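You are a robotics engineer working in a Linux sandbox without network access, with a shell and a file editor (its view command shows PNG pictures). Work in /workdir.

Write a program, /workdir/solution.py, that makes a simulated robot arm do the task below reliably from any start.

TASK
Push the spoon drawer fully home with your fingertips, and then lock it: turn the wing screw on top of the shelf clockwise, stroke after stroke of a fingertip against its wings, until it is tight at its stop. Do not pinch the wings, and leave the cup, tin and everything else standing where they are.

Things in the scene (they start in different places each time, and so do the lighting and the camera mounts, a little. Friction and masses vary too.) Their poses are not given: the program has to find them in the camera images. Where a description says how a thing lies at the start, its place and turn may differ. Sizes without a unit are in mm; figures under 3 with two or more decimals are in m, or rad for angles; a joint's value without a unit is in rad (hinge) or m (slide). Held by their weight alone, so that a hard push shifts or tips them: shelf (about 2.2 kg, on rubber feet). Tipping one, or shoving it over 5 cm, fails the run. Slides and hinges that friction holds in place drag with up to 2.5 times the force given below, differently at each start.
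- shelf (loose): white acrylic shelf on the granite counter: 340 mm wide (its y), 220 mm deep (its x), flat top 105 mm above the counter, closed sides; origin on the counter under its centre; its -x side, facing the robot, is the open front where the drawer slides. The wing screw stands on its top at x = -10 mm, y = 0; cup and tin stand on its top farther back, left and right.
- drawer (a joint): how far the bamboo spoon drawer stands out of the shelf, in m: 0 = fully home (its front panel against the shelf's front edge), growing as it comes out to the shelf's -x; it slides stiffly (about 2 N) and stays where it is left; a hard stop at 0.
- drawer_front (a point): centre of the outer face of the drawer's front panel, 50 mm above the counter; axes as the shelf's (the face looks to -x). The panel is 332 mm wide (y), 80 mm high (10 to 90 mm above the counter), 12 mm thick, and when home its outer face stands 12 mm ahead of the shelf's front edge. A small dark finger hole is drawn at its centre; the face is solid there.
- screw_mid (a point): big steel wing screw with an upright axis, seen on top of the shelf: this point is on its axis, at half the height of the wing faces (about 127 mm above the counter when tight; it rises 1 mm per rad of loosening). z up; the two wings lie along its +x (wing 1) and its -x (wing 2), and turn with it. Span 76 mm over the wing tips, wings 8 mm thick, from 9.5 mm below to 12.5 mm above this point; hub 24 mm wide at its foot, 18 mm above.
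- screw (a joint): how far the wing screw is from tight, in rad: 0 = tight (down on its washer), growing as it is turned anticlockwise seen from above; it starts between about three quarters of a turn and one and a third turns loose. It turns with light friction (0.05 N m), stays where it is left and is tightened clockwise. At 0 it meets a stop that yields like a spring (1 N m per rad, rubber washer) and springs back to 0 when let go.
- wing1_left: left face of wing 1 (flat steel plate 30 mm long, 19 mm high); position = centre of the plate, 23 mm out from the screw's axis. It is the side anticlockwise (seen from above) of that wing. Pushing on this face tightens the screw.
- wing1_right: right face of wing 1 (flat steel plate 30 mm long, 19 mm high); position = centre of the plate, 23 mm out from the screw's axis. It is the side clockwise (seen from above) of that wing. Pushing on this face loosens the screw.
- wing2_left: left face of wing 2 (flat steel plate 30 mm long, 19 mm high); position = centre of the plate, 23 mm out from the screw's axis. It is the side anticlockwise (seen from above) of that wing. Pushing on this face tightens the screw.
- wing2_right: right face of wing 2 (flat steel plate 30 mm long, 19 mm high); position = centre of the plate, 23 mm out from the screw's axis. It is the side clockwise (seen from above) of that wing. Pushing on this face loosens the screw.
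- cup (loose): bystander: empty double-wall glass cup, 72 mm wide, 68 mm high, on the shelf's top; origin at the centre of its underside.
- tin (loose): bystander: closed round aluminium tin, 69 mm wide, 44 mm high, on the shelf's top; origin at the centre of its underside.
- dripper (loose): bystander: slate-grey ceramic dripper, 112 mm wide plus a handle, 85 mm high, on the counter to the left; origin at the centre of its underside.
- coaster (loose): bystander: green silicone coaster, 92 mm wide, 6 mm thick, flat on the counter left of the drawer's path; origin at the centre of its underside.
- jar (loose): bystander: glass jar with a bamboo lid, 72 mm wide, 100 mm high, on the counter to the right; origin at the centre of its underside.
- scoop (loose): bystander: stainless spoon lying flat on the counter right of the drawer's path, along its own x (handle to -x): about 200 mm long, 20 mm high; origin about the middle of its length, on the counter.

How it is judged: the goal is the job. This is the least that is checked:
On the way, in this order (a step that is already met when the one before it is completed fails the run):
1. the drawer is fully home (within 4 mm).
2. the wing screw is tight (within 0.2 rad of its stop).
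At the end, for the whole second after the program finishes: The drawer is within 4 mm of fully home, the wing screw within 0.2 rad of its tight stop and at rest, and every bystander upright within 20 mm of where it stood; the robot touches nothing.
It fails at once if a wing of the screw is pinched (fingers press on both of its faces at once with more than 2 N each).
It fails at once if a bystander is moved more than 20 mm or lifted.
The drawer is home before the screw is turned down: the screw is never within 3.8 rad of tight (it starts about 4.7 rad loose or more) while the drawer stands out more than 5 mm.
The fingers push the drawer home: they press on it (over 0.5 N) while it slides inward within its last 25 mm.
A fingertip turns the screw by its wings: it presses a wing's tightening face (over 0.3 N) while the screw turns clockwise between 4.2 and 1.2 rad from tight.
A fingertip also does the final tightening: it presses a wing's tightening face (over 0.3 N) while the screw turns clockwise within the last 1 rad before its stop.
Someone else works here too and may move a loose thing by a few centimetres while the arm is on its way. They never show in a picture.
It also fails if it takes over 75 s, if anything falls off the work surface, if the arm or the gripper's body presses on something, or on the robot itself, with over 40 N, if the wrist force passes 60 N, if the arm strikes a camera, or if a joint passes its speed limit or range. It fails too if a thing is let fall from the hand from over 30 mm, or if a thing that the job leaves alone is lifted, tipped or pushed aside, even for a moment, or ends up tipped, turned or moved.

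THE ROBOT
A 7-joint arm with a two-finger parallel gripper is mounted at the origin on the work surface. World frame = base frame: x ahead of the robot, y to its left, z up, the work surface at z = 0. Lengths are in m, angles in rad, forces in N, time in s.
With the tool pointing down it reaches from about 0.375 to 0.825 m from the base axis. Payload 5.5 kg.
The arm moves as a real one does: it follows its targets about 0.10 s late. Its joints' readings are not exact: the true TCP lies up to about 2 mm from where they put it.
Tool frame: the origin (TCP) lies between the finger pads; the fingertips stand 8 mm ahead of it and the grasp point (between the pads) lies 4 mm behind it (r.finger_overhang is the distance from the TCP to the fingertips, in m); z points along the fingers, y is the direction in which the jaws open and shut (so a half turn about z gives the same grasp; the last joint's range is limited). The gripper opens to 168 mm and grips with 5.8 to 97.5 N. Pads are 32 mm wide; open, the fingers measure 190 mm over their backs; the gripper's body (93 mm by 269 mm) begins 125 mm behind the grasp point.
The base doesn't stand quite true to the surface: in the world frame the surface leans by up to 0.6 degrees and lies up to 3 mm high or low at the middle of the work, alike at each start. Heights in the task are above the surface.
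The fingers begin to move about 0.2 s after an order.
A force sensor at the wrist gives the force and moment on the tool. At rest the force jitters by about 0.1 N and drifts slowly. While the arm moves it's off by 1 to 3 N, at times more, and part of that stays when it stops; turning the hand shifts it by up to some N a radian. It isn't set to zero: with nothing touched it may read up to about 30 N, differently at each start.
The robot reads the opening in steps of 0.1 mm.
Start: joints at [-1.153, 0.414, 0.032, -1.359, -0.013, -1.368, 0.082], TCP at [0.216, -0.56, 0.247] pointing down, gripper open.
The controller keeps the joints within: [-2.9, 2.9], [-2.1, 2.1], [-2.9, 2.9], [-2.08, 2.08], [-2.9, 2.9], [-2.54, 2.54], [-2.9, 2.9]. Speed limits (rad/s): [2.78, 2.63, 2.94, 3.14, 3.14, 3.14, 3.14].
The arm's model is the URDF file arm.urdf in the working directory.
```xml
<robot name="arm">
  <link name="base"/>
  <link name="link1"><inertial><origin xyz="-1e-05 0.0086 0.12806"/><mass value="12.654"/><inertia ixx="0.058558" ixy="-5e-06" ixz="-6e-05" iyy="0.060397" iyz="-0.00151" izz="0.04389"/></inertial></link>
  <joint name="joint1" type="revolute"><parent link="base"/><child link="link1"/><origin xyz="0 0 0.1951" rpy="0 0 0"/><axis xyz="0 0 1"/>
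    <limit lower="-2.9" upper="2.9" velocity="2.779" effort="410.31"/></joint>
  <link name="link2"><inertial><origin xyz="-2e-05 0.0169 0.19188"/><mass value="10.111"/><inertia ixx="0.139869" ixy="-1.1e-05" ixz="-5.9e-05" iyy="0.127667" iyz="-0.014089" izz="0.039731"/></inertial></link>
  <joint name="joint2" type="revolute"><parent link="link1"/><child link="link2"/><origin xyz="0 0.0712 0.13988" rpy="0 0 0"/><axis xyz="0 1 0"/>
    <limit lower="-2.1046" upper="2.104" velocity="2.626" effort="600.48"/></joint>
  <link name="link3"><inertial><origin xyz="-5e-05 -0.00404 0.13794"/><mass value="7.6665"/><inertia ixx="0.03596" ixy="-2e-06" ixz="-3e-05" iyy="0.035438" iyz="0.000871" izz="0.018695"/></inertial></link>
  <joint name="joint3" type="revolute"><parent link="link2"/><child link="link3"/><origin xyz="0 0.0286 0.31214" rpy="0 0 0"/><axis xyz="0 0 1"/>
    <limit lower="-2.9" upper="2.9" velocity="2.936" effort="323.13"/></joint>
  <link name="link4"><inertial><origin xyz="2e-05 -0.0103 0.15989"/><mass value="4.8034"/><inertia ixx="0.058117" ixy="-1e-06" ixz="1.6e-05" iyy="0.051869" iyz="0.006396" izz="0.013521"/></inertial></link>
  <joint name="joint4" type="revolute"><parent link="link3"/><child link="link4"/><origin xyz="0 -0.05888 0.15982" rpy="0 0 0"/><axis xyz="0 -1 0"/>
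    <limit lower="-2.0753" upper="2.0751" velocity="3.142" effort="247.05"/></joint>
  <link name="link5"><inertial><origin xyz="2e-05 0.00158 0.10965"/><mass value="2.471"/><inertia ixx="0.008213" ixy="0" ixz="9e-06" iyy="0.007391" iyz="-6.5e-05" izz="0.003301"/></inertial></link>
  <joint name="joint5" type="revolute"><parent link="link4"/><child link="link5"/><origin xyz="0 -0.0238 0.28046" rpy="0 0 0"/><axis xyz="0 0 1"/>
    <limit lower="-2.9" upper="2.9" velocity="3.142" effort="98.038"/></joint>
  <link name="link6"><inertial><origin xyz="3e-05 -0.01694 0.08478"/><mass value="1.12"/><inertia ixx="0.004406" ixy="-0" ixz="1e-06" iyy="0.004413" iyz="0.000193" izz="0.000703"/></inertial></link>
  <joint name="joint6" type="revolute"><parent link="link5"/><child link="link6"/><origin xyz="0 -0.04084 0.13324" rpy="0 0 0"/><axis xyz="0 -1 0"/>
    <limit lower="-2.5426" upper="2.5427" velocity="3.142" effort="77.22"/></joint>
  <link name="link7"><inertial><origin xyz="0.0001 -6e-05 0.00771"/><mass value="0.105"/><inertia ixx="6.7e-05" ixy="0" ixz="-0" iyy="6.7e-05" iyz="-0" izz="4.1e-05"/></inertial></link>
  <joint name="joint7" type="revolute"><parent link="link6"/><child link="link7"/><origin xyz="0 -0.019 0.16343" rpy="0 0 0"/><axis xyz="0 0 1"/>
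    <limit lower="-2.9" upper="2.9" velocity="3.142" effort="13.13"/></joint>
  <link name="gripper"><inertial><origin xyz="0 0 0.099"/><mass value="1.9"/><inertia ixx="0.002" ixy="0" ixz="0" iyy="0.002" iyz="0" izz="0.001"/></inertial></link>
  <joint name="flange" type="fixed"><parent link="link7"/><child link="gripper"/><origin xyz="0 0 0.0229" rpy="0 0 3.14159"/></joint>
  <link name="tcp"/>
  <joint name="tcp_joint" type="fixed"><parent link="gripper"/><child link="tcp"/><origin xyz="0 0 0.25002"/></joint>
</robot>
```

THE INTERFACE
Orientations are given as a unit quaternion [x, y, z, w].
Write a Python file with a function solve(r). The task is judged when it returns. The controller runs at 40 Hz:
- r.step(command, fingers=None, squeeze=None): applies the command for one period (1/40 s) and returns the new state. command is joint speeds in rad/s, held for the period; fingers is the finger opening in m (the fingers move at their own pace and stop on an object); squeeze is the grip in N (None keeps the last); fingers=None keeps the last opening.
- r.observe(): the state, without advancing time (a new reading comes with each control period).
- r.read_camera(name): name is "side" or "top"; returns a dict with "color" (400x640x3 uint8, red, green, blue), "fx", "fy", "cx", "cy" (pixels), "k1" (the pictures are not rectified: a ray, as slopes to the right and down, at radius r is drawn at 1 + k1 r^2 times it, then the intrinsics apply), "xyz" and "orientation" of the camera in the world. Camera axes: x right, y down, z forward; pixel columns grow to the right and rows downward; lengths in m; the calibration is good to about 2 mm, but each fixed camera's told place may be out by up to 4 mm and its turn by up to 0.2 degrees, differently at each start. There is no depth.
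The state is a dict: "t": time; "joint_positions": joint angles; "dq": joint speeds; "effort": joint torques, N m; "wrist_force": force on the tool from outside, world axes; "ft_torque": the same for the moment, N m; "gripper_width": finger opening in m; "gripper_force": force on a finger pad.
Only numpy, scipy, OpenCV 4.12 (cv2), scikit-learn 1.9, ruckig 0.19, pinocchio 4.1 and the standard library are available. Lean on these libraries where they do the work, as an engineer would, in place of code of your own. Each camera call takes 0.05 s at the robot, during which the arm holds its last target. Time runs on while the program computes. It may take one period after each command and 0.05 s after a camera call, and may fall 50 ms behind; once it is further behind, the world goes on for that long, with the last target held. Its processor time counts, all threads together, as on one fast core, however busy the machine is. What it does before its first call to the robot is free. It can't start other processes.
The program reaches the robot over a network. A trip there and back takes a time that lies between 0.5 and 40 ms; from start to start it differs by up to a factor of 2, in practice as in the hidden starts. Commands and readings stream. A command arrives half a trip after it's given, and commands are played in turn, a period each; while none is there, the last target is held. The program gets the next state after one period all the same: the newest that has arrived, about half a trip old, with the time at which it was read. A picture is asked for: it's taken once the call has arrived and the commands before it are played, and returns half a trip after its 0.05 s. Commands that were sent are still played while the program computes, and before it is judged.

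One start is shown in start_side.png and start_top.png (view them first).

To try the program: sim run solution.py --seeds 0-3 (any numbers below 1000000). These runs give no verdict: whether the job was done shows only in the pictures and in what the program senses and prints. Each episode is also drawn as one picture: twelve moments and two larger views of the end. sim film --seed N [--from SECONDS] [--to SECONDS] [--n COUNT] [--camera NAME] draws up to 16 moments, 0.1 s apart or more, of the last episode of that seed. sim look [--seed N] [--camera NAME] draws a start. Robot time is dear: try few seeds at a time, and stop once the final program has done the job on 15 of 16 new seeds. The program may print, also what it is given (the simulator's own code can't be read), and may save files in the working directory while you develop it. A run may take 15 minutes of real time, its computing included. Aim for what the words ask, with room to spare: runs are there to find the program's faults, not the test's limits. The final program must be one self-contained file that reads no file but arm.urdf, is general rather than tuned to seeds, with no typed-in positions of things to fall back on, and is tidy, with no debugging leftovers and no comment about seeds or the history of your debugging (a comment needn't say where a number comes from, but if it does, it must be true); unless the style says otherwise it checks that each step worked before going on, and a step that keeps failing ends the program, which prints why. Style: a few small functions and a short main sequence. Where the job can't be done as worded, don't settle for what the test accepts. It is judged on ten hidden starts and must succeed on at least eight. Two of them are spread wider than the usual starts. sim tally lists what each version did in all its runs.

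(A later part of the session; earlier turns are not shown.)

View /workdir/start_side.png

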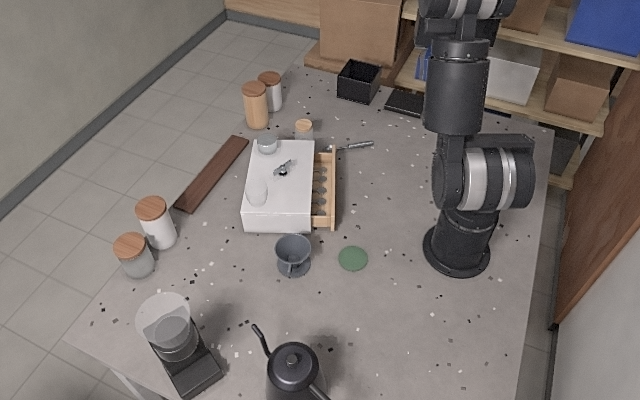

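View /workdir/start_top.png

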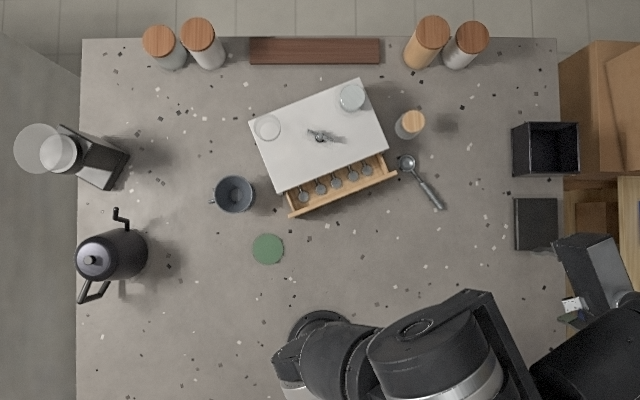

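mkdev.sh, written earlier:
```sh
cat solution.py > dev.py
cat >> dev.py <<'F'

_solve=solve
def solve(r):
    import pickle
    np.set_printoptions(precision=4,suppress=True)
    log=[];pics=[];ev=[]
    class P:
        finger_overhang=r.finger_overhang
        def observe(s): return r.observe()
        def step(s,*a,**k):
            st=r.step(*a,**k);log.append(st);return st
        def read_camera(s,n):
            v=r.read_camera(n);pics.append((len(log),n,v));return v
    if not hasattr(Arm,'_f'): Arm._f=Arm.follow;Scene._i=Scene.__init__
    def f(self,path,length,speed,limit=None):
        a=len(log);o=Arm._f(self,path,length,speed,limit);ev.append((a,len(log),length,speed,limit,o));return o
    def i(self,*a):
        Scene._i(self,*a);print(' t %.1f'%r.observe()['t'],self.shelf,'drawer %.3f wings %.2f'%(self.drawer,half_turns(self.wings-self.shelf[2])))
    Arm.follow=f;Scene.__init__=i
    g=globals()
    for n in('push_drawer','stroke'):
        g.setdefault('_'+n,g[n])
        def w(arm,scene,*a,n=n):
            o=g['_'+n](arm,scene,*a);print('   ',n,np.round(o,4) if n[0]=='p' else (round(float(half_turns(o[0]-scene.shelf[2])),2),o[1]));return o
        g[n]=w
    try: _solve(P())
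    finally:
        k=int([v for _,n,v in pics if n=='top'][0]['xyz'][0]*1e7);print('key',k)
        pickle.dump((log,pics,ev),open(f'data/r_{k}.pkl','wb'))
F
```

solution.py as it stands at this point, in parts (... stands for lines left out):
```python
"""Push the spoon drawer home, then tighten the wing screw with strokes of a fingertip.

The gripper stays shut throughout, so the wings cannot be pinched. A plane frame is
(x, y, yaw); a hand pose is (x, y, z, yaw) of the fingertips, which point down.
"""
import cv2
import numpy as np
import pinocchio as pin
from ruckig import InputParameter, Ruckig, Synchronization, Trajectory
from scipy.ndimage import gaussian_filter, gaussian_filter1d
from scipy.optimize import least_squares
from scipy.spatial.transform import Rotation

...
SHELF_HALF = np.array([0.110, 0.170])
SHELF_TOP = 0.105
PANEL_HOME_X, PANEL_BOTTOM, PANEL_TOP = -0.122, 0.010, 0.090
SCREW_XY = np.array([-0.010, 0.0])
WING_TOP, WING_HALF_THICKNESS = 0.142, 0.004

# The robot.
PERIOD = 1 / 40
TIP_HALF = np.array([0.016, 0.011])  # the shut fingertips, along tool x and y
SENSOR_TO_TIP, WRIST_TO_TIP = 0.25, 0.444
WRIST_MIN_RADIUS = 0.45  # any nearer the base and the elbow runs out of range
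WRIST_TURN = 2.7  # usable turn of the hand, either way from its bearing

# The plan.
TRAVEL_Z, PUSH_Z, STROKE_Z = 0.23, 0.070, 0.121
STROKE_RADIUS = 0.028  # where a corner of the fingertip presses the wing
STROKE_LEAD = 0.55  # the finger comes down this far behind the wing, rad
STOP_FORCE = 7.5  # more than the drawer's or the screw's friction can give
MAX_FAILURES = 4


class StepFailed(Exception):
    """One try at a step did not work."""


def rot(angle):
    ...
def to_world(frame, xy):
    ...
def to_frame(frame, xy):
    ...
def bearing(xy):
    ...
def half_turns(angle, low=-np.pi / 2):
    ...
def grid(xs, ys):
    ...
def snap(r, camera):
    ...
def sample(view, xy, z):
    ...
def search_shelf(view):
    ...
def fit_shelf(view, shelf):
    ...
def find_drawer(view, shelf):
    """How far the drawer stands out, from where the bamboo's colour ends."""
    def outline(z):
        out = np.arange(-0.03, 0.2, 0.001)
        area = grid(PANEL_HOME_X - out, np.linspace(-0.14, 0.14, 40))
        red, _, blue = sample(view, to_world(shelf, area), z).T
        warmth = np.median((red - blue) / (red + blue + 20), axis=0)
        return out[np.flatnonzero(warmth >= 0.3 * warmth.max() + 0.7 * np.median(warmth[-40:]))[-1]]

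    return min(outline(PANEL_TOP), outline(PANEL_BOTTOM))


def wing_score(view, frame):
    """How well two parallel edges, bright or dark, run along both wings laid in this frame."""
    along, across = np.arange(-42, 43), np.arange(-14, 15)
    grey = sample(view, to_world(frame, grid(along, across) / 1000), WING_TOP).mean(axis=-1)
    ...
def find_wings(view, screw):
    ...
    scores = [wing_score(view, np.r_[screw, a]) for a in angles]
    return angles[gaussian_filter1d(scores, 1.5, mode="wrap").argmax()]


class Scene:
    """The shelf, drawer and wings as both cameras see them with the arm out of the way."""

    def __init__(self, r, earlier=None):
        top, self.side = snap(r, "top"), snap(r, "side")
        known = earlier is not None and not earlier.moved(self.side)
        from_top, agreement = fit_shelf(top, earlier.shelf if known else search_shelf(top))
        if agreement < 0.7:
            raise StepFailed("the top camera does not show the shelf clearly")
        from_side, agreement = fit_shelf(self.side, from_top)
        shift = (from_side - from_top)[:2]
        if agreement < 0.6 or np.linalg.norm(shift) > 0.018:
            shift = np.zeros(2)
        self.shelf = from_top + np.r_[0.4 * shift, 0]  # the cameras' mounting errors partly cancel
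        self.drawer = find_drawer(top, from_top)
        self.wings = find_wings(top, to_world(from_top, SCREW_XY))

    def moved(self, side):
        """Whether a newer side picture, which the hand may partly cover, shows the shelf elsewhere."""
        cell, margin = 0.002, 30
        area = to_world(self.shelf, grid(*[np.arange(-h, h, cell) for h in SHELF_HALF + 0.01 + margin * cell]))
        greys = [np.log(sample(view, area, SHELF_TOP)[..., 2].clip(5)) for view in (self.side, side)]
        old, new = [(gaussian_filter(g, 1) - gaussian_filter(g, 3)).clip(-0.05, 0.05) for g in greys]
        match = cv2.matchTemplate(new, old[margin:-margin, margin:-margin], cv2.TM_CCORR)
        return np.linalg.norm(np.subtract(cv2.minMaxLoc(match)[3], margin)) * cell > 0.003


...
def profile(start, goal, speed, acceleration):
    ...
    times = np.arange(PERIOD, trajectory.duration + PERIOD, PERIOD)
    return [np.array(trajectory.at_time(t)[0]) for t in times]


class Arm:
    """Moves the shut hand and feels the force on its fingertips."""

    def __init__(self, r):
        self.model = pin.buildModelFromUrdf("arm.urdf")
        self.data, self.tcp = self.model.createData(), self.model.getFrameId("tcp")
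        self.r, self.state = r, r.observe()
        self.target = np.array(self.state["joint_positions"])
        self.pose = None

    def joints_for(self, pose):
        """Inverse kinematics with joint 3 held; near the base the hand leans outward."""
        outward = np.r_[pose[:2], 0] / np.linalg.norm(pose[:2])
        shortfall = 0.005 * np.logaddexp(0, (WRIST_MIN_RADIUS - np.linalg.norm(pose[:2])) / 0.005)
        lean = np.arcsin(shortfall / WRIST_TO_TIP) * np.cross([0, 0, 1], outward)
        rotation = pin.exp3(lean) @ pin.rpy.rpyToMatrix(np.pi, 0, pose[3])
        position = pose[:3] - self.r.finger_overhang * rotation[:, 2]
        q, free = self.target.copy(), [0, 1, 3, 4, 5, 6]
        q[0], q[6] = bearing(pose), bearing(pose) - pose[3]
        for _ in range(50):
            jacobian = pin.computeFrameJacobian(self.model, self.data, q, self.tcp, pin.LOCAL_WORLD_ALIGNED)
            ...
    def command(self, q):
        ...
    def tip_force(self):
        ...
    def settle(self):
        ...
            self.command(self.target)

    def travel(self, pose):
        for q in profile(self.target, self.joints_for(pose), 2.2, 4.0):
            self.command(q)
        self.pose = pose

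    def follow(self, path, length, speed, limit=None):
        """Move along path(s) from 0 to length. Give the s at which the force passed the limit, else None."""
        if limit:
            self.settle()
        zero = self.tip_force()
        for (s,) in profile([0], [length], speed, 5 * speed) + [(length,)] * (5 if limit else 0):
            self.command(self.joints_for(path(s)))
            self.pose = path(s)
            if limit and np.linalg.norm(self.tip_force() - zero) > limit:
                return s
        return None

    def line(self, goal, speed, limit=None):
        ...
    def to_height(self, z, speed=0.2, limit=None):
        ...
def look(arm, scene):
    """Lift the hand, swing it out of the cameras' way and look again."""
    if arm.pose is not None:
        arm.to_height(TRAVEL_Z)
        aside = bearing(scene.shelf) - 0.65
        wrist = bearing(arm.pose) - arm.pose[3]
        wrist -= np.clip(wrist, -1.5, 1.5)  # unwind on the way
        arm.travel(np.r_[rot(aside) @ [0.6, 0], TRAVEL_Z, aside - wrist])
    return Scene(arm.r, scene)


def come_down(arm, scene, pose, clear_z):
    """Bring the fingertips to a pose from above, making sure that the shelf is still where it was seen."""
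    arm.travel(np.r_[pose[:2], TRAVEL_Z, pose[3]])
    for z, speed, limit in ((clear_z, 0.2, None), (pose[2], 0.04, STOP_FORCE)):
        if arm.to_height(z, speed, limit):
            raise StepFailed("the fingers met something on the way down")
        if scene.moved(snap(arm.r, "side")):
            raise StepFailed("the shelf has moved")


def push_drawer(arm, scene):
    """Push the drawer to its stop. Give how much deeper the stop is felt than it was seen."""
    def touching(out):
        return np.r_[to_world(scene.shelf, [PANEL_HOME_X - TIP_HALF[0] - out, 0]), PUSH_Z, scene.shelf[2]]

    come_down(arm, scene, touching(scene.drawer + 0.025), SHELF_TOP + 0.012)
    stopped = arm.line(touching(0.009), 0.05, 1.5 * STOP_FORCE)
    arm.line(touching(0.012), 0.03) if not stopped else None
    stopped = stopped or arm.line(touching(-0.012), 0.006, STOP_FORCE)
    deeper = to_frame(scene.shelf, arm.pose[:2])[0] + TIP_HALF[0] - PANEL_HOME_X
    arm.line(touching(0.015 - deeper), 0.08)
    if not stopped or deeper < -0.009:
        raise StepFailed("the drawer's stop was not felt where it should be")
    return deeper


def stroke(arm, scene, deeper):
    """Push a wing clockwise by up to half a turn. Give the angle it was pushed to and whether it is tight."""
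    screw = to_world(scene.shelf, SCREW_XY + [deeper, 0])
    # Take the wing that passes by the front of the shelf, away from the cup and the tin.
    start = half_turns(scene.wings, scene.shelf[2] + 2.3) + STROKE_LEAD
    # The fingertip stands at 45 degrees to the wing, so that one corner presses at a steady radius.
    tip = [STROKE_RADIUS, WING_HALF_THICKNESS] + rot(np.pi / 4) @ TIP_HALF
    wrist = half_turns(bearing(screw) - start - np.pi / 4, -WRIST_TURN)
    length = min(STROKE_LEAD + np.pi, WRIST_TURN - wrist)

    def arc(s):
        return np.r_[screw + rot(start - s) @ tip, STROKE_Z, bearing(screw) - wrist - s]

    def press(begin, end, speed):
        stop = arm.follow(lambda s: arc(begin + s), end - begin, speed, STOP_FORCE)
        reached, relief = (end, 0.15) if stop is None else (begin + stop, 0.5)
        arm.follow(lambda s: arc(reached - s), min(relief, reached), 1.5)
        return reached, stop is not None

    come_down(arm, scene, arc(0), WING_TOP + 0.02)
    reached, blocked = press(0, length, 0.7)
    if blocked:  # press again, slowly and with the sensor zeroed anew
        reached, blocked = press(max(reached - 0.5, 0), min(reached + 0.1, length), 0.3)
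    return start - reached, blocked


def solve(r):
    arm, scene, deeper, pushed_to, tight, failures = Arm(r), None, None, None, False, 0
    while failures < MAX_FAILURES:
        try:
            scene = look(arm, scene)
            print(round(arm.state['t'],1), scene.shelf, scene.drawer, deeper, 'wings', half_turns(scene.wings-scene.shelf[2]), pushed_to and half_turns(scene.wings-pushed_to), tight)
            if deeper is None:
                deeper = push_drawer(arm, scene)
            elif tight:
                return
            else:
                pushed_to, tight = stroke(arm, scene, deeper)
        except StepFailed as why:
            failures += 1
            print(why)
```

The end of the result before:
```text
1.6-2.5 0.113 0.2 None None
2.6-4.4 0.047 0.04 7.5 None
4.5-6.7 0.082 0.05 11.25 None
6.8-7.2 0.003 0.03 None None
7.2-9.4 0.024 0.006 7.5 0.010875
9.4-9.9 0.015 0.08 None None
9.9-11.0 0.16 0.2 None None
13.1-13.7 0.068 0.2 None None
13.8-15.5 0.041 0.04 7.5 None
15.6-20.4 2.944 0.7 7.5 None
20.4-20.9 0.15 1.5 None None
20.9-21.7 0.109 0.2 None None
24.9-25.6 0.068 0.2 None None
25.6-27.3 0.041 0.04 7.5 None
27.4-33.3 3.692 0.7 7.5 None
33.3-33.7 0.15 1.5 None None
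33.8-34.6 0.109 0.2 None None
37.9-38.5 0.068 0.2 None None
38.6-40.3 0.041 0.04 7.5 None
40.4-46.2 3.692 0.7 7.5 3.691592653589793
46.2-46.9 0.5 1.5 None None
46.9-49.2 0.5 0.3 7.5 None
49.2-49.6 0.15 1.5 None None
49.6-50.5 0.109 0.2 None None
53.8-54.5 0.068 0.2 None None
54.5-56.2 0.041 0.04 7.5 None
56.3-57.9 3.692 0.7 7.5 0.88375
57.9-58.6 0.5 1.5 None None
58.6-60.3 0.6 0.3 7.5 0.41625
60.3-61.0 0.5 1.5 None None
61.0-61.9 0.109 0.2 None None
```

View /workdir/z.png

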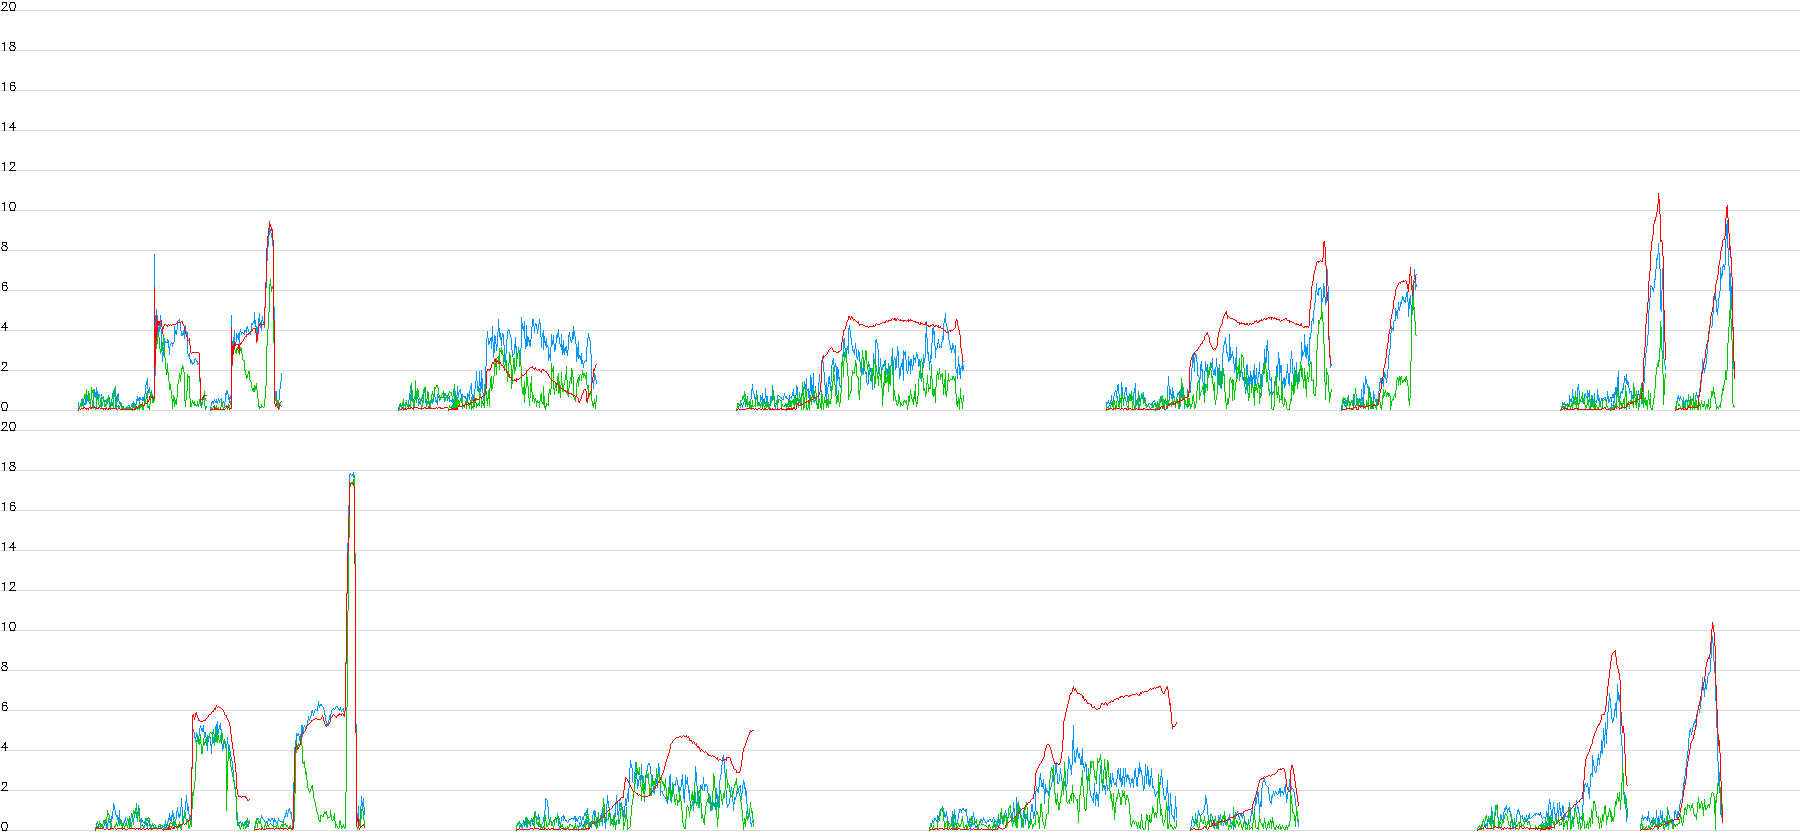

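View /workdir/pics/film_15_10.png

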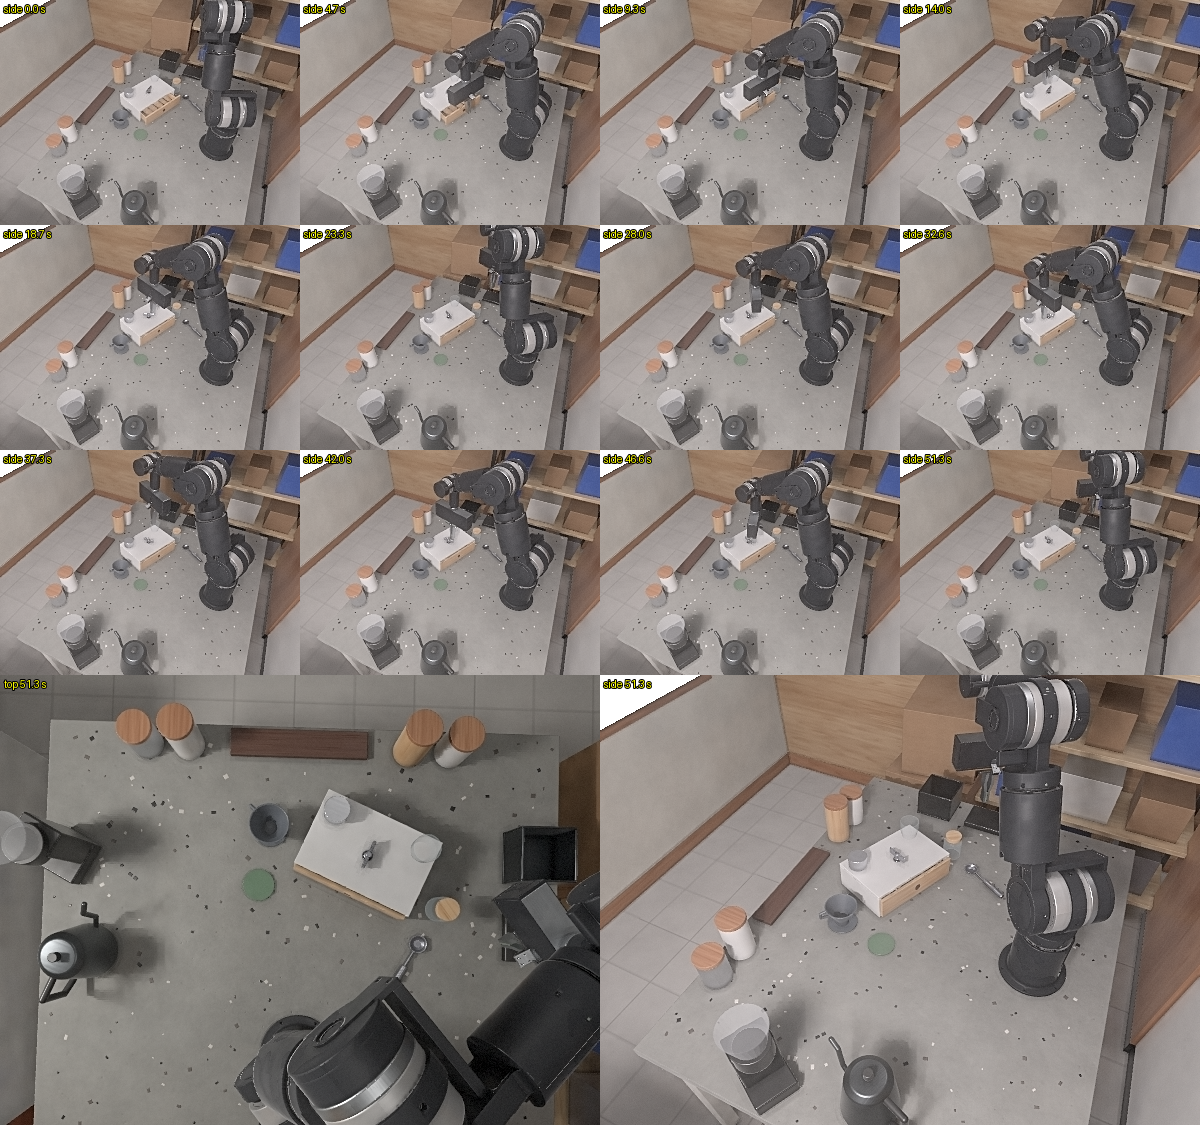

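```bash
cd /workdir; python3 - <<'E'
s=open('solution.py').read()
def rep(a,b):
    global s
    assert a in s,a
    s=s.replace(a,b)
rep("WRIST_TURN = 2.7 ","WRIST_TURN = 2.65 ")
rep('''STOP_FORCE = 7.5  # more than the drawer's or the screw's friction can give
MAX_FAILURES = 4
''','''STROKE_TURN = 2.5  # short of a half turn, so that a stroke that missed shows in the picture
TOUCH_FORCE = 5.5
SCREW_STOP_FORCE, DRAWER_STOP_FORCE = 8.0, 9.0  # more than friction alone can give
MAX_STROKES, MAX_TRIES = 7, 3
''')
rep("self.joints_for(pose), 2.2, 4.0)","self.joints_for(pose), 2.2, 5.5)")
a=s.index("    def follow(");b=s.index("    def line(")
s=s[:a]+'''    def follow(self, path, length, speed, limit=None, window=np.inf):
        """Move along path(s) from 0 to length, and give None.

        If the force against the motion rises by more than limit, stop and give that s.
        The rise is taken over the last window of s only, which leaves out the sensor's drift.
        """
        if limit:
            self.settle()
        history = deque([(0, self.tip_force())])
        for (s,) in profile([0], [length], speed, 5 * speed) + [(length,)] * (5 if limit else 0):
            self.command(self.joints_for(path(s)))
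            self.pose = path(s)
            history.append((s, self.tip_force()))
            while s - history[0][0] > window:
                history.popleft()
            back = (path(s - 1e-4) - self.pose)[:3]
            if limit and (history[-1][1] - history[0][1]) @ back / np.linalg.norm(back) > limit:
                return s
        return None

'''+s[b:]
rep("(pose[2], 0.04, STOP_FORCE)","(pose[2], 0.04, TOUCH_FORCE)")
s=s[:s.index("def push_drawer")]+'''def push_drawer(arm, scene):
    """Push the drawer to its stop. Give how much deeper the stop is felt than it was seen."""
    def touching(out):
        return np.r_[to_world(scene.shelf, [PANEL_HOME_X - TIP_HALF[0] - out, 0]), PUSH_Z, scene.shelf[2]]

    come_down(arm, scene, touching(scene.drawer + 0.025), SHELF_TOP + 0.012)
    stopped = arm.line(touching(0.009), 0.05, 1.3 * DRAWER_STOP_FORCE)
    if not stopped:
        arm.line(touching(0.011), 0.03)  # let go, so that the slow push starts from zero force
        stopped = arm.line(touching(-0.012), 0.005, DRAWER_STOP_FORCE)
    deeper = to_frame(scene.shelf, arm.pose[:2])[0] + TIP_HALF[0] - PANEL_HOME_X
    arm.line(touching(0.015 - deeper), 0.08)
    if not stopped or deeper < -0.008:
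        raise StepFailed("the drawer's stop was not felt where it should be")
    look(arm, scene)
    if scene.drawer > 0.010:
        raise StepFailed(f"the drawer is seen to stand {1000 * scene.drawer:.0f} mm out")
    return deeper


def push_wing(arm, arc, length):
    """Follow the arc to its end or to the screw's stop, and let go. Give how far, and whether it is the stop."""
    def press(begin, end, speed, limit, window):
        stop = arm.follow(lambda s: arc(begin + s), end - begin, speed, limit, window)
        return (end, False) if stop is None else (begin + stop, True)

    def back_off(begin, by):
        arm.follow(lambda s: arc(begin - s), min(by, begin), 1.5)
        return max(begin - by, 0)

    reached, blocked = 0.0, False
    while reached < length and not blocked:
        reached, blocked = press(reached, length, 0.9, TOUCH_FORCE, 0.35)
        if blocked:  # it is the stop only if it holds against a second, slow and firmer press
            reached, blocked = press(back_off(reached, 0.5), reached + 0.15, 0.3, SCREW_STOP_FORCE, np.inf)
    back_off(reached, 0.5 if blocked else 0.3)
    return reached, blocked


def stroke(arm, scene, deeper):
    """One clockwise stroke of a fingertip against a wing. Say whether the screw is now tight."""
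    screw = to_world(scene.shelf, SCREW_XY + [deeper, 0])
    # Take the wing that passes by the front of the shelf, away from the cup and the tin.
    start = half_turns(scene.wings, scene.shelf[2] + 1.95) + STROKE_LEAD
    # The fingertip stands at 45 degrees to the wing, so that one corner presses at a steady radius.
    tip = [STROKE_RADIUS, WING_HALF_THICKNESS] + rot(np.pi / 4) @ TIP_HALF
    wrist = half_turns(bearing(screw) - start - np.pi / 4, -WRIST_TURN)

    def arc(s):
        return np.r_[screw + rot(start - s) @ tip, STROKE_Z, bearing(screw) - wrist - s]

    come_down(arm, scene, arc(0), WING_TOP + 0.02)
    reached, tight = push_wing(arm, arc, min(STROKE_LEAD + STROKE_TURN, WRIST_TURN - wrist))
    look(arm, scene)
    spring_back = 0.25 if tight else 0.0
    if abs(half_turns(scene.wings - (start - reached + spring_back))) > 0.4:
        raise StepFailed("the wings are not where the stroke should have left them")
    return tight


def attempt(step, arm, scene, *args):
    """Do a step; when it fails, back away, look again and retry."""
    for _ in range(MAX_TRIES):
        try:
            return step(arm, scene, *args)
        except StepFailed as why:
            print(f"{step.__name__}: {why}")
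            look(arm, scene)
    raise StepFailed(f"{step.__name__} failed {MAX_TRIES} times")


def solve(r):
    arm, scene = Arm(r), Scene(r)
    try:
        look(arm, scene)
        deeper = attempt(push_drawer, arm, scene)
        if not any(attempt(stroke, arm, scene, deeper) for _ in range(MAX_STROKES)):
            raise StepFailed(f"the screw met no stop in {MAX_STROKES} strokes")
        print("Done: the drawer is home and the screw is tight.")
    except StepFailed as why:
        print(f"Gave up: {why}.")
'''
rep("import cv2\n","from collections import deque\n\nimport cv2\n")
rep("    return Scene(arm.r, scene)\n","    scene.update()\n")
rep('scene.moved(snap(arm.r, "side"))','scene.moved()')
a=s.index("    def __init__(self, r, earlier");b=s.index("        from_side,")
s=s[:a]+'''    def __init__(self, r):
        self.r = r
        self.shelf = self.drawer = self.wings = self.side = None

    def update(self):
        for _ in range(MAX_TRIES):
            self.side, top = snap(self.r, "side"), snap(self.r, "top")
            from_top, agreement = fit_shelf(top, search_shelf(top))
            if agreement > 0.7:
                break
        else:
            raise StepFailed("the top camera does not show the shelf clearly")
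'''+s[b:]
rep('''moved(self, side):
        """Whether a newer side picture, which the hand may partly cover, shows the shelf elsewhere."""
        cell, margin = 0.002, 30''','''moved(self):
        """Whether a new side picture, which the hand may partly cover, shows the shelf elsewhere."""
        side, cell, margin = snap(self.r, "side"), 0.002, 30''')
rep("bearing(scene.shelf) - 0.65","bearing(scene.shelf) - 0.7")
open('solution.py','w').write(s)
d=open('mkdev.sh').read()
a=d.index("    if not hasattr");b=d.index("    try: _solve")
d=d[:a]+'''    if not hasattr(Arm,'_f'): Arm._f=Arm.follow;Scene._i=Scene.update
    def f(self,path,length,speed,limit=None,*w):
        a=len(log);o=Arm._f(self,path,length,speed,limit,*w);ev.append((a,len(log),length,speed,limit,o))
        if o is not None: print('    guard v=%g at %.4f'%(speed,o))
        return o
    def i(self,*a):
        Scene._i(self,*a);print(' t %.1f'%r.observe()['t'],self.shelf,'drawer %.3f wings %.2f'%(self.drawer,half_turns(self.wings-self.shelf[2])))
    Arm.follow=f;Scene.update=i
'''+d[b:]
open('mkdev.sh','w').write(d)
E
sh mkdev.sh; sim run dev.py --seeds 1,6,8,9,11
```

```text
seed 1: ran (46.67 s, 0.87 s of it while the program computed)
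  peaks (forces smoothed over 0.04 s; joint_speed as a share of its limit): {'wrist_N': 14.54, 'joint_speed': 0.81}
  printed:
     t 0.3 [0.6425 0.1606 0.4309] drawer 0.048 wings -0.12
        guard v=0.005 at 0.0114
     t 12.2 [0.6425 0.1605 0.431 ] drawer 0.005 wings -0.12
     t 22.8 [0.6425 0.1605 0.4307] drawer 0.005 wings 0.67
     t 33.5 [0.6425 0.1605 0.4309] drawer 0.005 wings 1.19
        guard v=0.9 at 1.9462
        guard v=0.3 at 0.5812
     t 45.4 [0.6426 0.1604 0.4308] drawer 0.005 wings -0.01
    Done: the drawer is home and the screw is tight.
    key 3732578
seed 6: ran (55.58 s, 0.9 s of it while the program computed)
  peaks (forces smoothed over 0.04 s; joint_speed as a share of its limit): {'wrist_N': 14.87, 'joint_speed': 0.72}
  printed:
     t 0.3 [ 0.6121 -0.0679  0.1514] drawer 0.073 wings 0.69
        guard v=0.005 at 0.0112
     t 12.4 [ 0.612  -0.068   0.1512] drawer 0.005 wings 0.69
     t 23.1 [ 0.612  -0.068   0.1508] drawer 0.005 wings 1.32
     t 32.6 [ 0.6121 -0.068   0.1512] drawer 0.004 wings -0.41
     t 43.5 [ 0.612  -0.068   0.1511] drawer 0.005 wings 0.22
        guard v=0.9 at 1.4062
        guard v=0.3 at 0.2812
     t 54.3 [ 0.6121 -0.068   0.1515] drawer 0.004 wings 0.01
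    Done: the drawer is home and the screw is tight.
    key 4102349
seed 8: ran (47.18 s, 0.85 s of it while the program computed)
  peaks (forces smoothed over 0.04 s; joint_speed as a share of its limit): {'wrist_N': 13.83, 'joint_speed': 0.81}
  printed:
     t 0.3 [0.6177 0.2333 0.5302] drawer 0.073 wings -0.32
        guard v=0.005 at 0.0129
     t 13.0 [0.618  0.2336 0.5302] drawer 0.006 wings -0.32
     t 23.6 [0.6179 0.2336 0.5295] drawer 0.006 wings 0.31
     t 34.2 [0.6179 0.2336 0.5296] drawer 0.006 wings 0.83
        guard v=0.9 at 2.0587
        guard v=0.3 at 0.2888
     t 45.8 [0.6176 0.234  0.5297] drawer 0.006 wings 0.05
    Done: the drawer is home and the screw is tight.
    key 4042251
seed 9: ran (56.35 s, 1.02 s of it while the program computed)
  peaks (forces smoothed over 0.04 s; joint_speed as a share of its limit): {'wrist_N': 14.54, 'joint_speed': 0.7}
  printed:
     t 0.3 [ 0.6001 -0.0851  0.1695] drawer 0.066 wings -1.22
        guard v=0.005 at 0.0076
     t 11.5 [ 0.6001 -0.085   0.1688] drawer 0.005 wings -1.22
     t 21.8 [ 0.6001 -0.085   0.1686] drawer 0.005 wings -0.69
     t 32.6 [ 0.6001 -0.0851  0.1687] drawer 0.005 wings 0.15
     t 43.4 [ 0.6001 -0.085   0.1687] drawer 0.005 wings 0.77
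        guard v=0.9 at 1.6537
        guard v=0.3 at 0.3337
     t 55.0 [ 0.6001 -0.085   0.1691] drawer 0.005 wings -0.01
    Done: the drawer is home and the screw is tight.
    key 3813135
seed 11: ran (56.38 s, 0.97 s of it while the program computed)
  peaks (forces smoothed over 0.04 s; joint_speed as a share of its limit): {'wrist_N': 15.36, 'joint_speed': 0.79}
  printed:
     t 0.3 [ 0.6636 -0.0494 -0.051 ] drawer 0.045 wings -1.21
        guard v=0.005 at 0.0121
     t 12.0 [ 0.664  -0.0494 -0.0509] drawer 0.004 wings -1.21
     t 22.1 [ 0.664  -0.0494 -0.0511] drawer 0.004 wings -0.21
     t 33.0 [ 0.6639 -0.0495 -0.0514] drawer 0.004 wings 0.26
     t 43.6 [ 0.6639 -0.0494 -0.0506] drawer 0.004 wings 0.89
        guard v=0.9 at 2.0362
        guard v=0.3 at 0.2438
     t 55.0 [ 0.6639 -0.0495 -0.0511] drawer 0.004 wings -0.00
    Done: the drawer is home and the screw is tight.
    key 3802571
seed 1 drawn, picture: /workdir/pics/film_20_1.png
seed 6 drawn, picture: /workdir/pics/film_20_6.png
seed 8 drawn, picture: /workdir/pics/film_20_8.png
seed 9 drawn, picture: /workdir/pics/film_20_9.png
seed 11 drawn, picture: /workdir/pics/film_20_11.png
5 run
```

```bash
cd /workdir; cat > chk.py <<'E'
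import pickle,sys
from solution import *
np.set_printoptions(precision=2,suppress=True,linewidth=200)
T=[]
for k in sys.argv[1:]:
    log,pics,ev=pickle.load(open(f'data/r_{k}.pkl','rb'))
    f=lambda v:dict(v,color=v['color'].astype(np.float32))
    tops=[f(v) for _,n,v in pics if n=='top'];sides=[v for _,n,v in pics if n=='side'];o=[];ag=[]
    for v in tops:
        p,q=fit_shelf(v,search_shelf(v));ag.append(q)
        s=gaussian_filter1d([wing_score(v,np.r_[to_world(p,SCREW_XY),a]) for a in np.radians(np.arange(0,180,3))],1.5,mode='wrap');o.append(s.max()/np.roll(s,-s.argmax())[8:-8].max())
    class R:
        def read_camera(s,n): return s.v
    r=R();S=Scene(r);S.shelf=p;S.side=f(sides[-4]);mv=[]
    for d in([0,0],[.006,0],[0,.006],[-.03,.02],[0,-.05],[.08,0]):
        r.v=dict(sides[-2],xyz=sides[-2]['xyz']+np.r_[d,0]);mv.append(int(S.moved()))
    print(k,'wing margin',np.array(o),'agree',np.array(ag),mv)
    im=sample(v,to_world(p,grid(np.arange(-.09,-.15,-.0002)[:300],np.arange(.19,.12,-.0002)[:350])),.09).clip(0,255).astype(np.uint8)[...,::-1].copy()
    for y in(100,160): cv2.line(im,(200,y),(350,y),(255,0,0))
    T.append(im)
cv2.imwrite('z.png',np.hstack(T[:5]))
E
python3 chk.py 3732578 4102349 4042251 3813135 3802571; sim film --seed 9 --from 46 --to 53 --n 6
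```

View /workdir/z.png

```text
3732578 wing margin [1.54 1.52 2.17 1.52 1.41] agree [1. 1. 1. 1. 1.] [0, 1, 1, 1, 1, 1]
4102349 wing margin [2.19 2.17 2.23 2.38 1.4  1.75] agree [0.99 1.   1.   1.   1.   1.  ] [0, 1, 1, 1, 1, 1]
4042251 wing margin [1.95 1.84 2.24 1.44 1.63] agree [1. 1. 1. 1. 1.] [0, 1, 1, 1, 1, 1]
3813135 wing margin [1.99 1.63 1.76 1.59 1.27 1.44] agree [0.98 0.98 0.98 0.98 0.98 0.98] [0, 1, 1, 1, 1, 1]
3802571 wing margin [2.29 1.52 1.79 1.35 1.79 1.66] agree [1.   0.97 0.98 0.99 0.97 0.97] [0, 1, 1, 1, 1, 1]
picture: /workdir/pics/part_0_9.png
```

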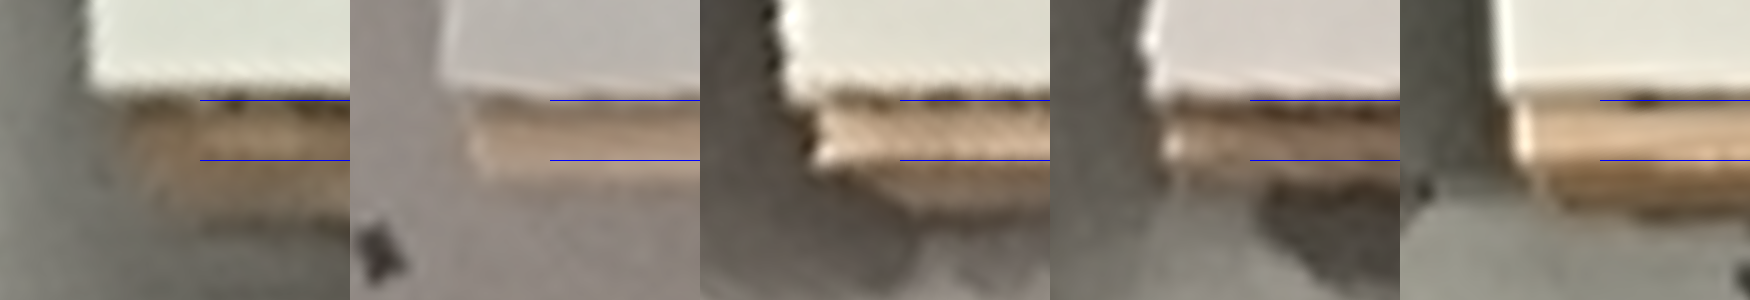

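```bash
cd /workdir; python3 - <<'E'
s=open('solution.py').read()
s=s.replace("    return min(outline(PANEL_TOP), outline(PANEL_BOTTOM))\n","    return min(outline(PANEL_TOP), outline(PANEL_BOTTOM)) - 0.004  # colour bleeds past the edge\n")
s=s.replace("scene.drawer > 0.010","scene.drawer > 0.007").replace("scene.drawer + 0.025","scene.drawer + 0.028")
open('solution.py','w').write(s)
E
sh mkdev.sh; sim run dev.py --seeds 100-107 | tee a.log
```

```text
seed 100: ran (56.0 s, 1.02 s of it while the program computed)
  peaks (forces smoothed over 0.04 s; joint_speed as a share of its limit): {'wrist_N': 15.44, 'joint_speed': 0.81}
  printed:
     t 0.3 [0.6662 0.1513 0.0554] drawer 0.065 wings 0.57
        guard v=0.005 at 0.0134
     t 13.0 [0.6657 0.1513 0.0538] drawer -0.003 wings 0.52
     t 23.7 [0.6657 0.1513 0.0538] drawer -0.003 wings 1.10
     t 34.4 [0.6656 0.1514 0.0538] drawer -0.003 wings -1.36
     t 44.0 [0.6657 0.1513 0.0536] drawer -0.003 wings 0.05
        guard v=0.9 at 1.1362
        guard v=0.3 at 0.3788
     t 54.6 [0.6657 0.1513 0.0535] drawer -0.003 wings -0.00
    Done: the drawer is home and the screw is tight.
    key 3992471
seed 101: ran (56.38 s, 1.08 s of it while the program computed)
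  peaks (forces smoothed over 0.04 s; joint_speed as a share of its limit): {'wrist_N': 18.92, 'joint_speed': 0.8}
  printed:
     t 0.3 [ 0.6222 -0.0903 -0.2963] drawer 0.037 wings -1.22
        guard v=0.005 at 0.0111
     t 11.8 [ 0.6221 -0.0903 -0.2969] drawer -0.001 wings -1.17
     t 21.7 [ 0.6222 -0.0902 -0.297 ] drawer -0.001 wings -0.12
     t 32.6 [ 0.6222 -0.0902 -0.2967] drawer -0.001 wings 0.35
     t 43.4 [ 0.6222 -0.0902 -0.2968] drawer -0.001 wings 0.87
        guard v=0.9 at 2.0812
        guard v=0.3 at 0.3638
     t 55.0 [ 0.6223 -0.0903 -0.297 ] drawer -0.001 wings -0.02
    Done: the drawer is home and the screw is tight.
    key 3883210
seed 102: ran (46.51 s, 0.81 s of it while the program computed)
  peaks (forces smoothed over 0.04 s; joint_speed as a share of its limit): {'wrist_N': 15.05, 'joint_speed': 0.81}
  printed:
     t 0.3 [ 0.6388  0.0502 -0.2765] drawer 0.056 wings 0.07
        guard v=0.005 at 0.0078
     t 11.7 [ 0.6388  0.0501 -0.2787] drawer -0.001 wings 0.07
     t 22.2 [ 0.6389  0.0501 -0.2786] drawer -0.001 wings 0.80
     t 33.0 [ 0.6387  0.0502 -0.2788] drawer -0.001 wings 1.43
        guard v=0.9 at 2.5537
        guard v=0.3 at 0.3563
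     t 45.2 [ 0.6387  0.0502 -0.2788] drawer -0.001 wings 0.07
    Done: the drawer is home and the screw is tight.
    key 3813569
seed 103: ran (45.68 s, 0.8 s of it while the program computed)
  peaks (forces smoothed over 0.04 s; joint_speed as a share of its limit): {'wrist_N': 14.43, 'joint_speed': 0.76}
  printed:
     t 0.3 [ 0.6171 -0.0605  0.0288] drawer 0.068 wings -1.29
        guard v=0.005 at 0.0121
     t 12.6 [ 0.6174 -0.0604  0.0298] drawer 0.003 wings -1.29
     t 22.6 [ 0.6174 -0.0605  0.0298] drawer 0.003 wings -0.55
     t 33.4 [ 0.6174 -0.0605  0.03  ] drawer 0.004 wings 0.34
        guard v=0.9 at 1.1138
        guard v=0.3 at 0.3788
     t 44.4 [ 0.6174 -0.0605  0.0298] drawer 0.003 wings -0.03
    Done: the drawer is home and the screw is tight.
    key 3934891
seed 104: ran (56.69 s, 1.08 s of it while the program computed)
  peaks (forces smoothed over 0.04 s; joint_speed as a share of its limit): {'wrist_N': 14.53, 'joint_speed': 0.81}
  printed:
     t 0.3 [ 0.6106  0.1159 -0.1069] drawer 0.046 wings 1.21
        guard v=0.005 at 0.0153
     t 13.1 [ 0.6106  0.1157 -0.1083] drawer -0.002 wings 1.21
     t 23.7 [ 0.6106  0.1157 -0.1081] drawer -0.002 wings -1.20
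     t 33.4 [ 0.6106  0.1157 -0.1082] drawer -0.002 wings 0.06
     t 44.3 [ 0.6105  0.1157 -0.1077] drawer -0.002 wings 0.68
        guard v=0.9 at 1.7887
        guard v=0.3 at 0.3038
     t 55.3 [ 0.6104  0.1167 -0.109 ] drawer -0.002 wings 0.06
    Done: the drawer is home and the screw is tight.
    key 4064032
seed 105: ran (45.23 s, 0.88 s of it while the program computed)
  peaks (forces smoothed over 0.04 s; joint_speed as a share of its limit): {'wrist_N': 15.34, 'joint_speed': 0.81}
  printed:
     t 0.3 [0.6537 0.2032 0.1634] drawer 0.045 wings -0.95
        guard v=0.005 at 0.0091
     t 11.8 [0.6539 0.2033 0.162 ] drawer -0.004 wings -1.00
     t 21.9 [0.6539 0.2033 0.1619] drawer -0.004 wings 0.05
     t 32.9 [0.6539 0.2033 0.1621] drawer -0.004 wings 0.73
        guard v=0.9 at 1.6987
        guard v=0.3 at 0.2663
     t 43.9 [0.6539 0.2033 0.1619] drawer -0.004 wings -0.00
    Done: the drawer is home and the screw is tight.
    key 3773505
seed 106: ran (45.85 s, 0.83 s of it while the program computed)
  peaks (forces smoothed over 0.04 s; joint_speed as a share of its limit): {'wrist_N': 12.77, 'joint_speed': 0.76}
  printed:
     t 0.3 [0.6269 0.0394 0.5059] drawer 0.069 wings -1.24
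        guard v=0.005 at 0.0103
     t 12.2 [0.6268 0.0394 0.506 ] drawer 0.001 wings -1.19
     t 22.5 [0.6268 0.0394 0.506 ] drawer 0.001 wings -0.51
     t 33.4 [0.6268 0.0394 0.506 ] drawer 0.001 wings 0.02
        guard v=0.9 at 1.1812
        guard v=0.3 at 0.4763
     t 44.5 [0.6268 0.0394 0.5059] drawer 0.001 wings 0.02
    Done: the drawer is home and the screw is tight.
    key 3800669
seed 107: ran (44.78 s, 0.88 s of it while the program computed)
  peaks (forces smoothed over 0.04 s; joint_speed as a share of its limit): {'wrist_N': 16.51, 'joint_speed': 0.79}
  printed:
     t 0.3 [ 0.5975 -0.0232  0.0543] drawer 0.049 wings -1.47
        guard v=0.005 at 0.0099
     t 11.8 [ 0.5976 -0.0233  0.0538] drawer 0.000 wings -1.47
     t 21.6 [ 0.5976 -0.0232  0.0538] drawer 0.000 wings -0.21
     t 32.6 [ 0.5976 -0.0232  0.0536] drawer 0.000 wings 0.42
        guard v=0.9 at 1.6087
        guard v=0.3 at 0.2737
     t 43.5 [ 0.5976 -0.0231  0.0541] drawer 0.000 wings -0.00
    Done: the drawer is home and the screw is tight.
    key 3763130
seed 100 drawn, picture: /workdir/pics/film_28_100.png
seed 101 drawn, picture: /workdir/pics/film_28_101.png
seed 102 drawn, picture: /workdir/pics/film_28_102.png
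seed 103 drawn, picture: /workdir/pics/film_28_103.png
seed 104 drawn, picture: /workdir/pics/film_28_104.png
seed 105 drawn, picture: /workdir/pics/film_28_105.png
seed 106 drawn, picture: /workdir/pics/film_28_106.png
seed 107 drawn, picture: /workdir/pics/film_28_107.png
8 run
```

```bash
cd /workdir; cat > df.py <<'E'
import pickle,sys,cv2,numpy as np
T=[]
for k in sys.argv[1:]:
    _,pics,_=pickle.load(open(f'data/r_{k}.pkl','rb'));t=[cv2.cvtColor(v['color'],cv2.COLOR_RGB2GRAY)[50:300,120:480].astype(float) for _,n,v in pics if n=='top']
    a,b=t[0],t[-1]*np.median(t[0])/np.median(t[-1]);T.append(cv2.resize(np.dstack([b,b,a]).clip(0,255).astype(np.uint8),None,fx=1.3,fy=1.3))
cv2.imwrite('z.png',np.vstack([np.hstack(T[i:i+4]) for i in (0,4)]))
E
K=$(awk '/key/{print $2}' a.log); python3 df.py $K; cp z.png d.png; python3 chk.py $K
sed "s/v=r.read_camera(n);pics/v=r.read_camera(n);v['xyz']=v['xyz']+(np.array([.035,.02,0]) if len(log)<20 else 0);pics/" dev.py > inj.py; sim run inj.py --seeds 104
```

View /workdir/d.png

```text
3992471 wing margin [1.64 1.9  1.42 1.16 1.85 1.82] agree [0.97 0.97 0.97 0.96 0.97 0.97] [0, 1, 1, 1, 1, 1]
3883210 wing margin [2.11 2.12 1.89 1.42 1.76 1.96] agree [0.99 1.   1.   1.   1.   1.  ] [0, 1, 1, 1, 1, 1]
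3813569 wing margin [2.62 2.61 1.76 1.61 2.36] agree [0.98 0.99 0.99 0.99 0.99] [0, 1, 1, 1, 1, 1]
3934891 wing margin [2.47 2.56 2.69 1.77 1.79] agree [1.   0.98 0.98 0.98 0.99] [0, 1, 1, 1, 1, 1]
4064032 wing margin [1.7  1.72 2.24 2.73 2.12 1.93] agree [0.99 1.   1.   1.   1.   1.  ] [0, 1, 1, 1, 1, 1]
3773505 wing margin [1.62 1.54 1.65 1.5  2.  ] agree [0.97 0.97 0.97 0.97 0.97] [0, 1, 1, 1, 1, 1]
3800669 wing margin [1.68 1.99 1.95 1.54 1.62] agree [1. 1. 1. 1. 1.] [0, 1, 1, 1, 1, 1]
3763130 wing margin [2.28 2.2  2.51 1.68 2.4 ] agree [0.98 0.99 0.98 0.99 0.98] [0, 1, 1, 1, 1, 1]
seed 104: ran (60.87 s, 1.27 s of it while the program computed)
  peaks (forces smoothed over 0.04 s; joint_speed as a share of its limit): {'wrist_N': 14.76, 'joint_speed': 0.81}
  printed:
     t 0.3 [ 0.6456  0.1359 -0.1069] drawer 0.046 wings 1.21
    push_drawer: the shelf has moved
     t 4.6 [ 0.6106  0.1158 -0.1068] drawer 0.046 wings 1.21
        guard v=0.005 at 0.0153
     t 17.1 [ 0.6106  0.1158 -0.1079] drawer -0.002 wings 1.21
     t 27.8 [ 0.6106  0.1158 -0.1082] drawer -0.002 wings -1.20
     t 37.4 [ 0.6106  0.1156 -0.108 ] drawer -0.002 wings 0.11
     t 48.3 [ 0.6106  0.1158 -0.1082] drawer -0.002 wings 0.79
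        guard v=0.9 at 1.9012
        guard v=0.3 at 0.2962
     t 59.5 [ 0.6105  0.1174 -0.11  ] drawer -0.002 wings 0.06
    Done: the drawer is home and the screw is tight.
    key 4414032
seed 104 drawn, picture: /workdir/pics/film_29_104.png
1 run
```

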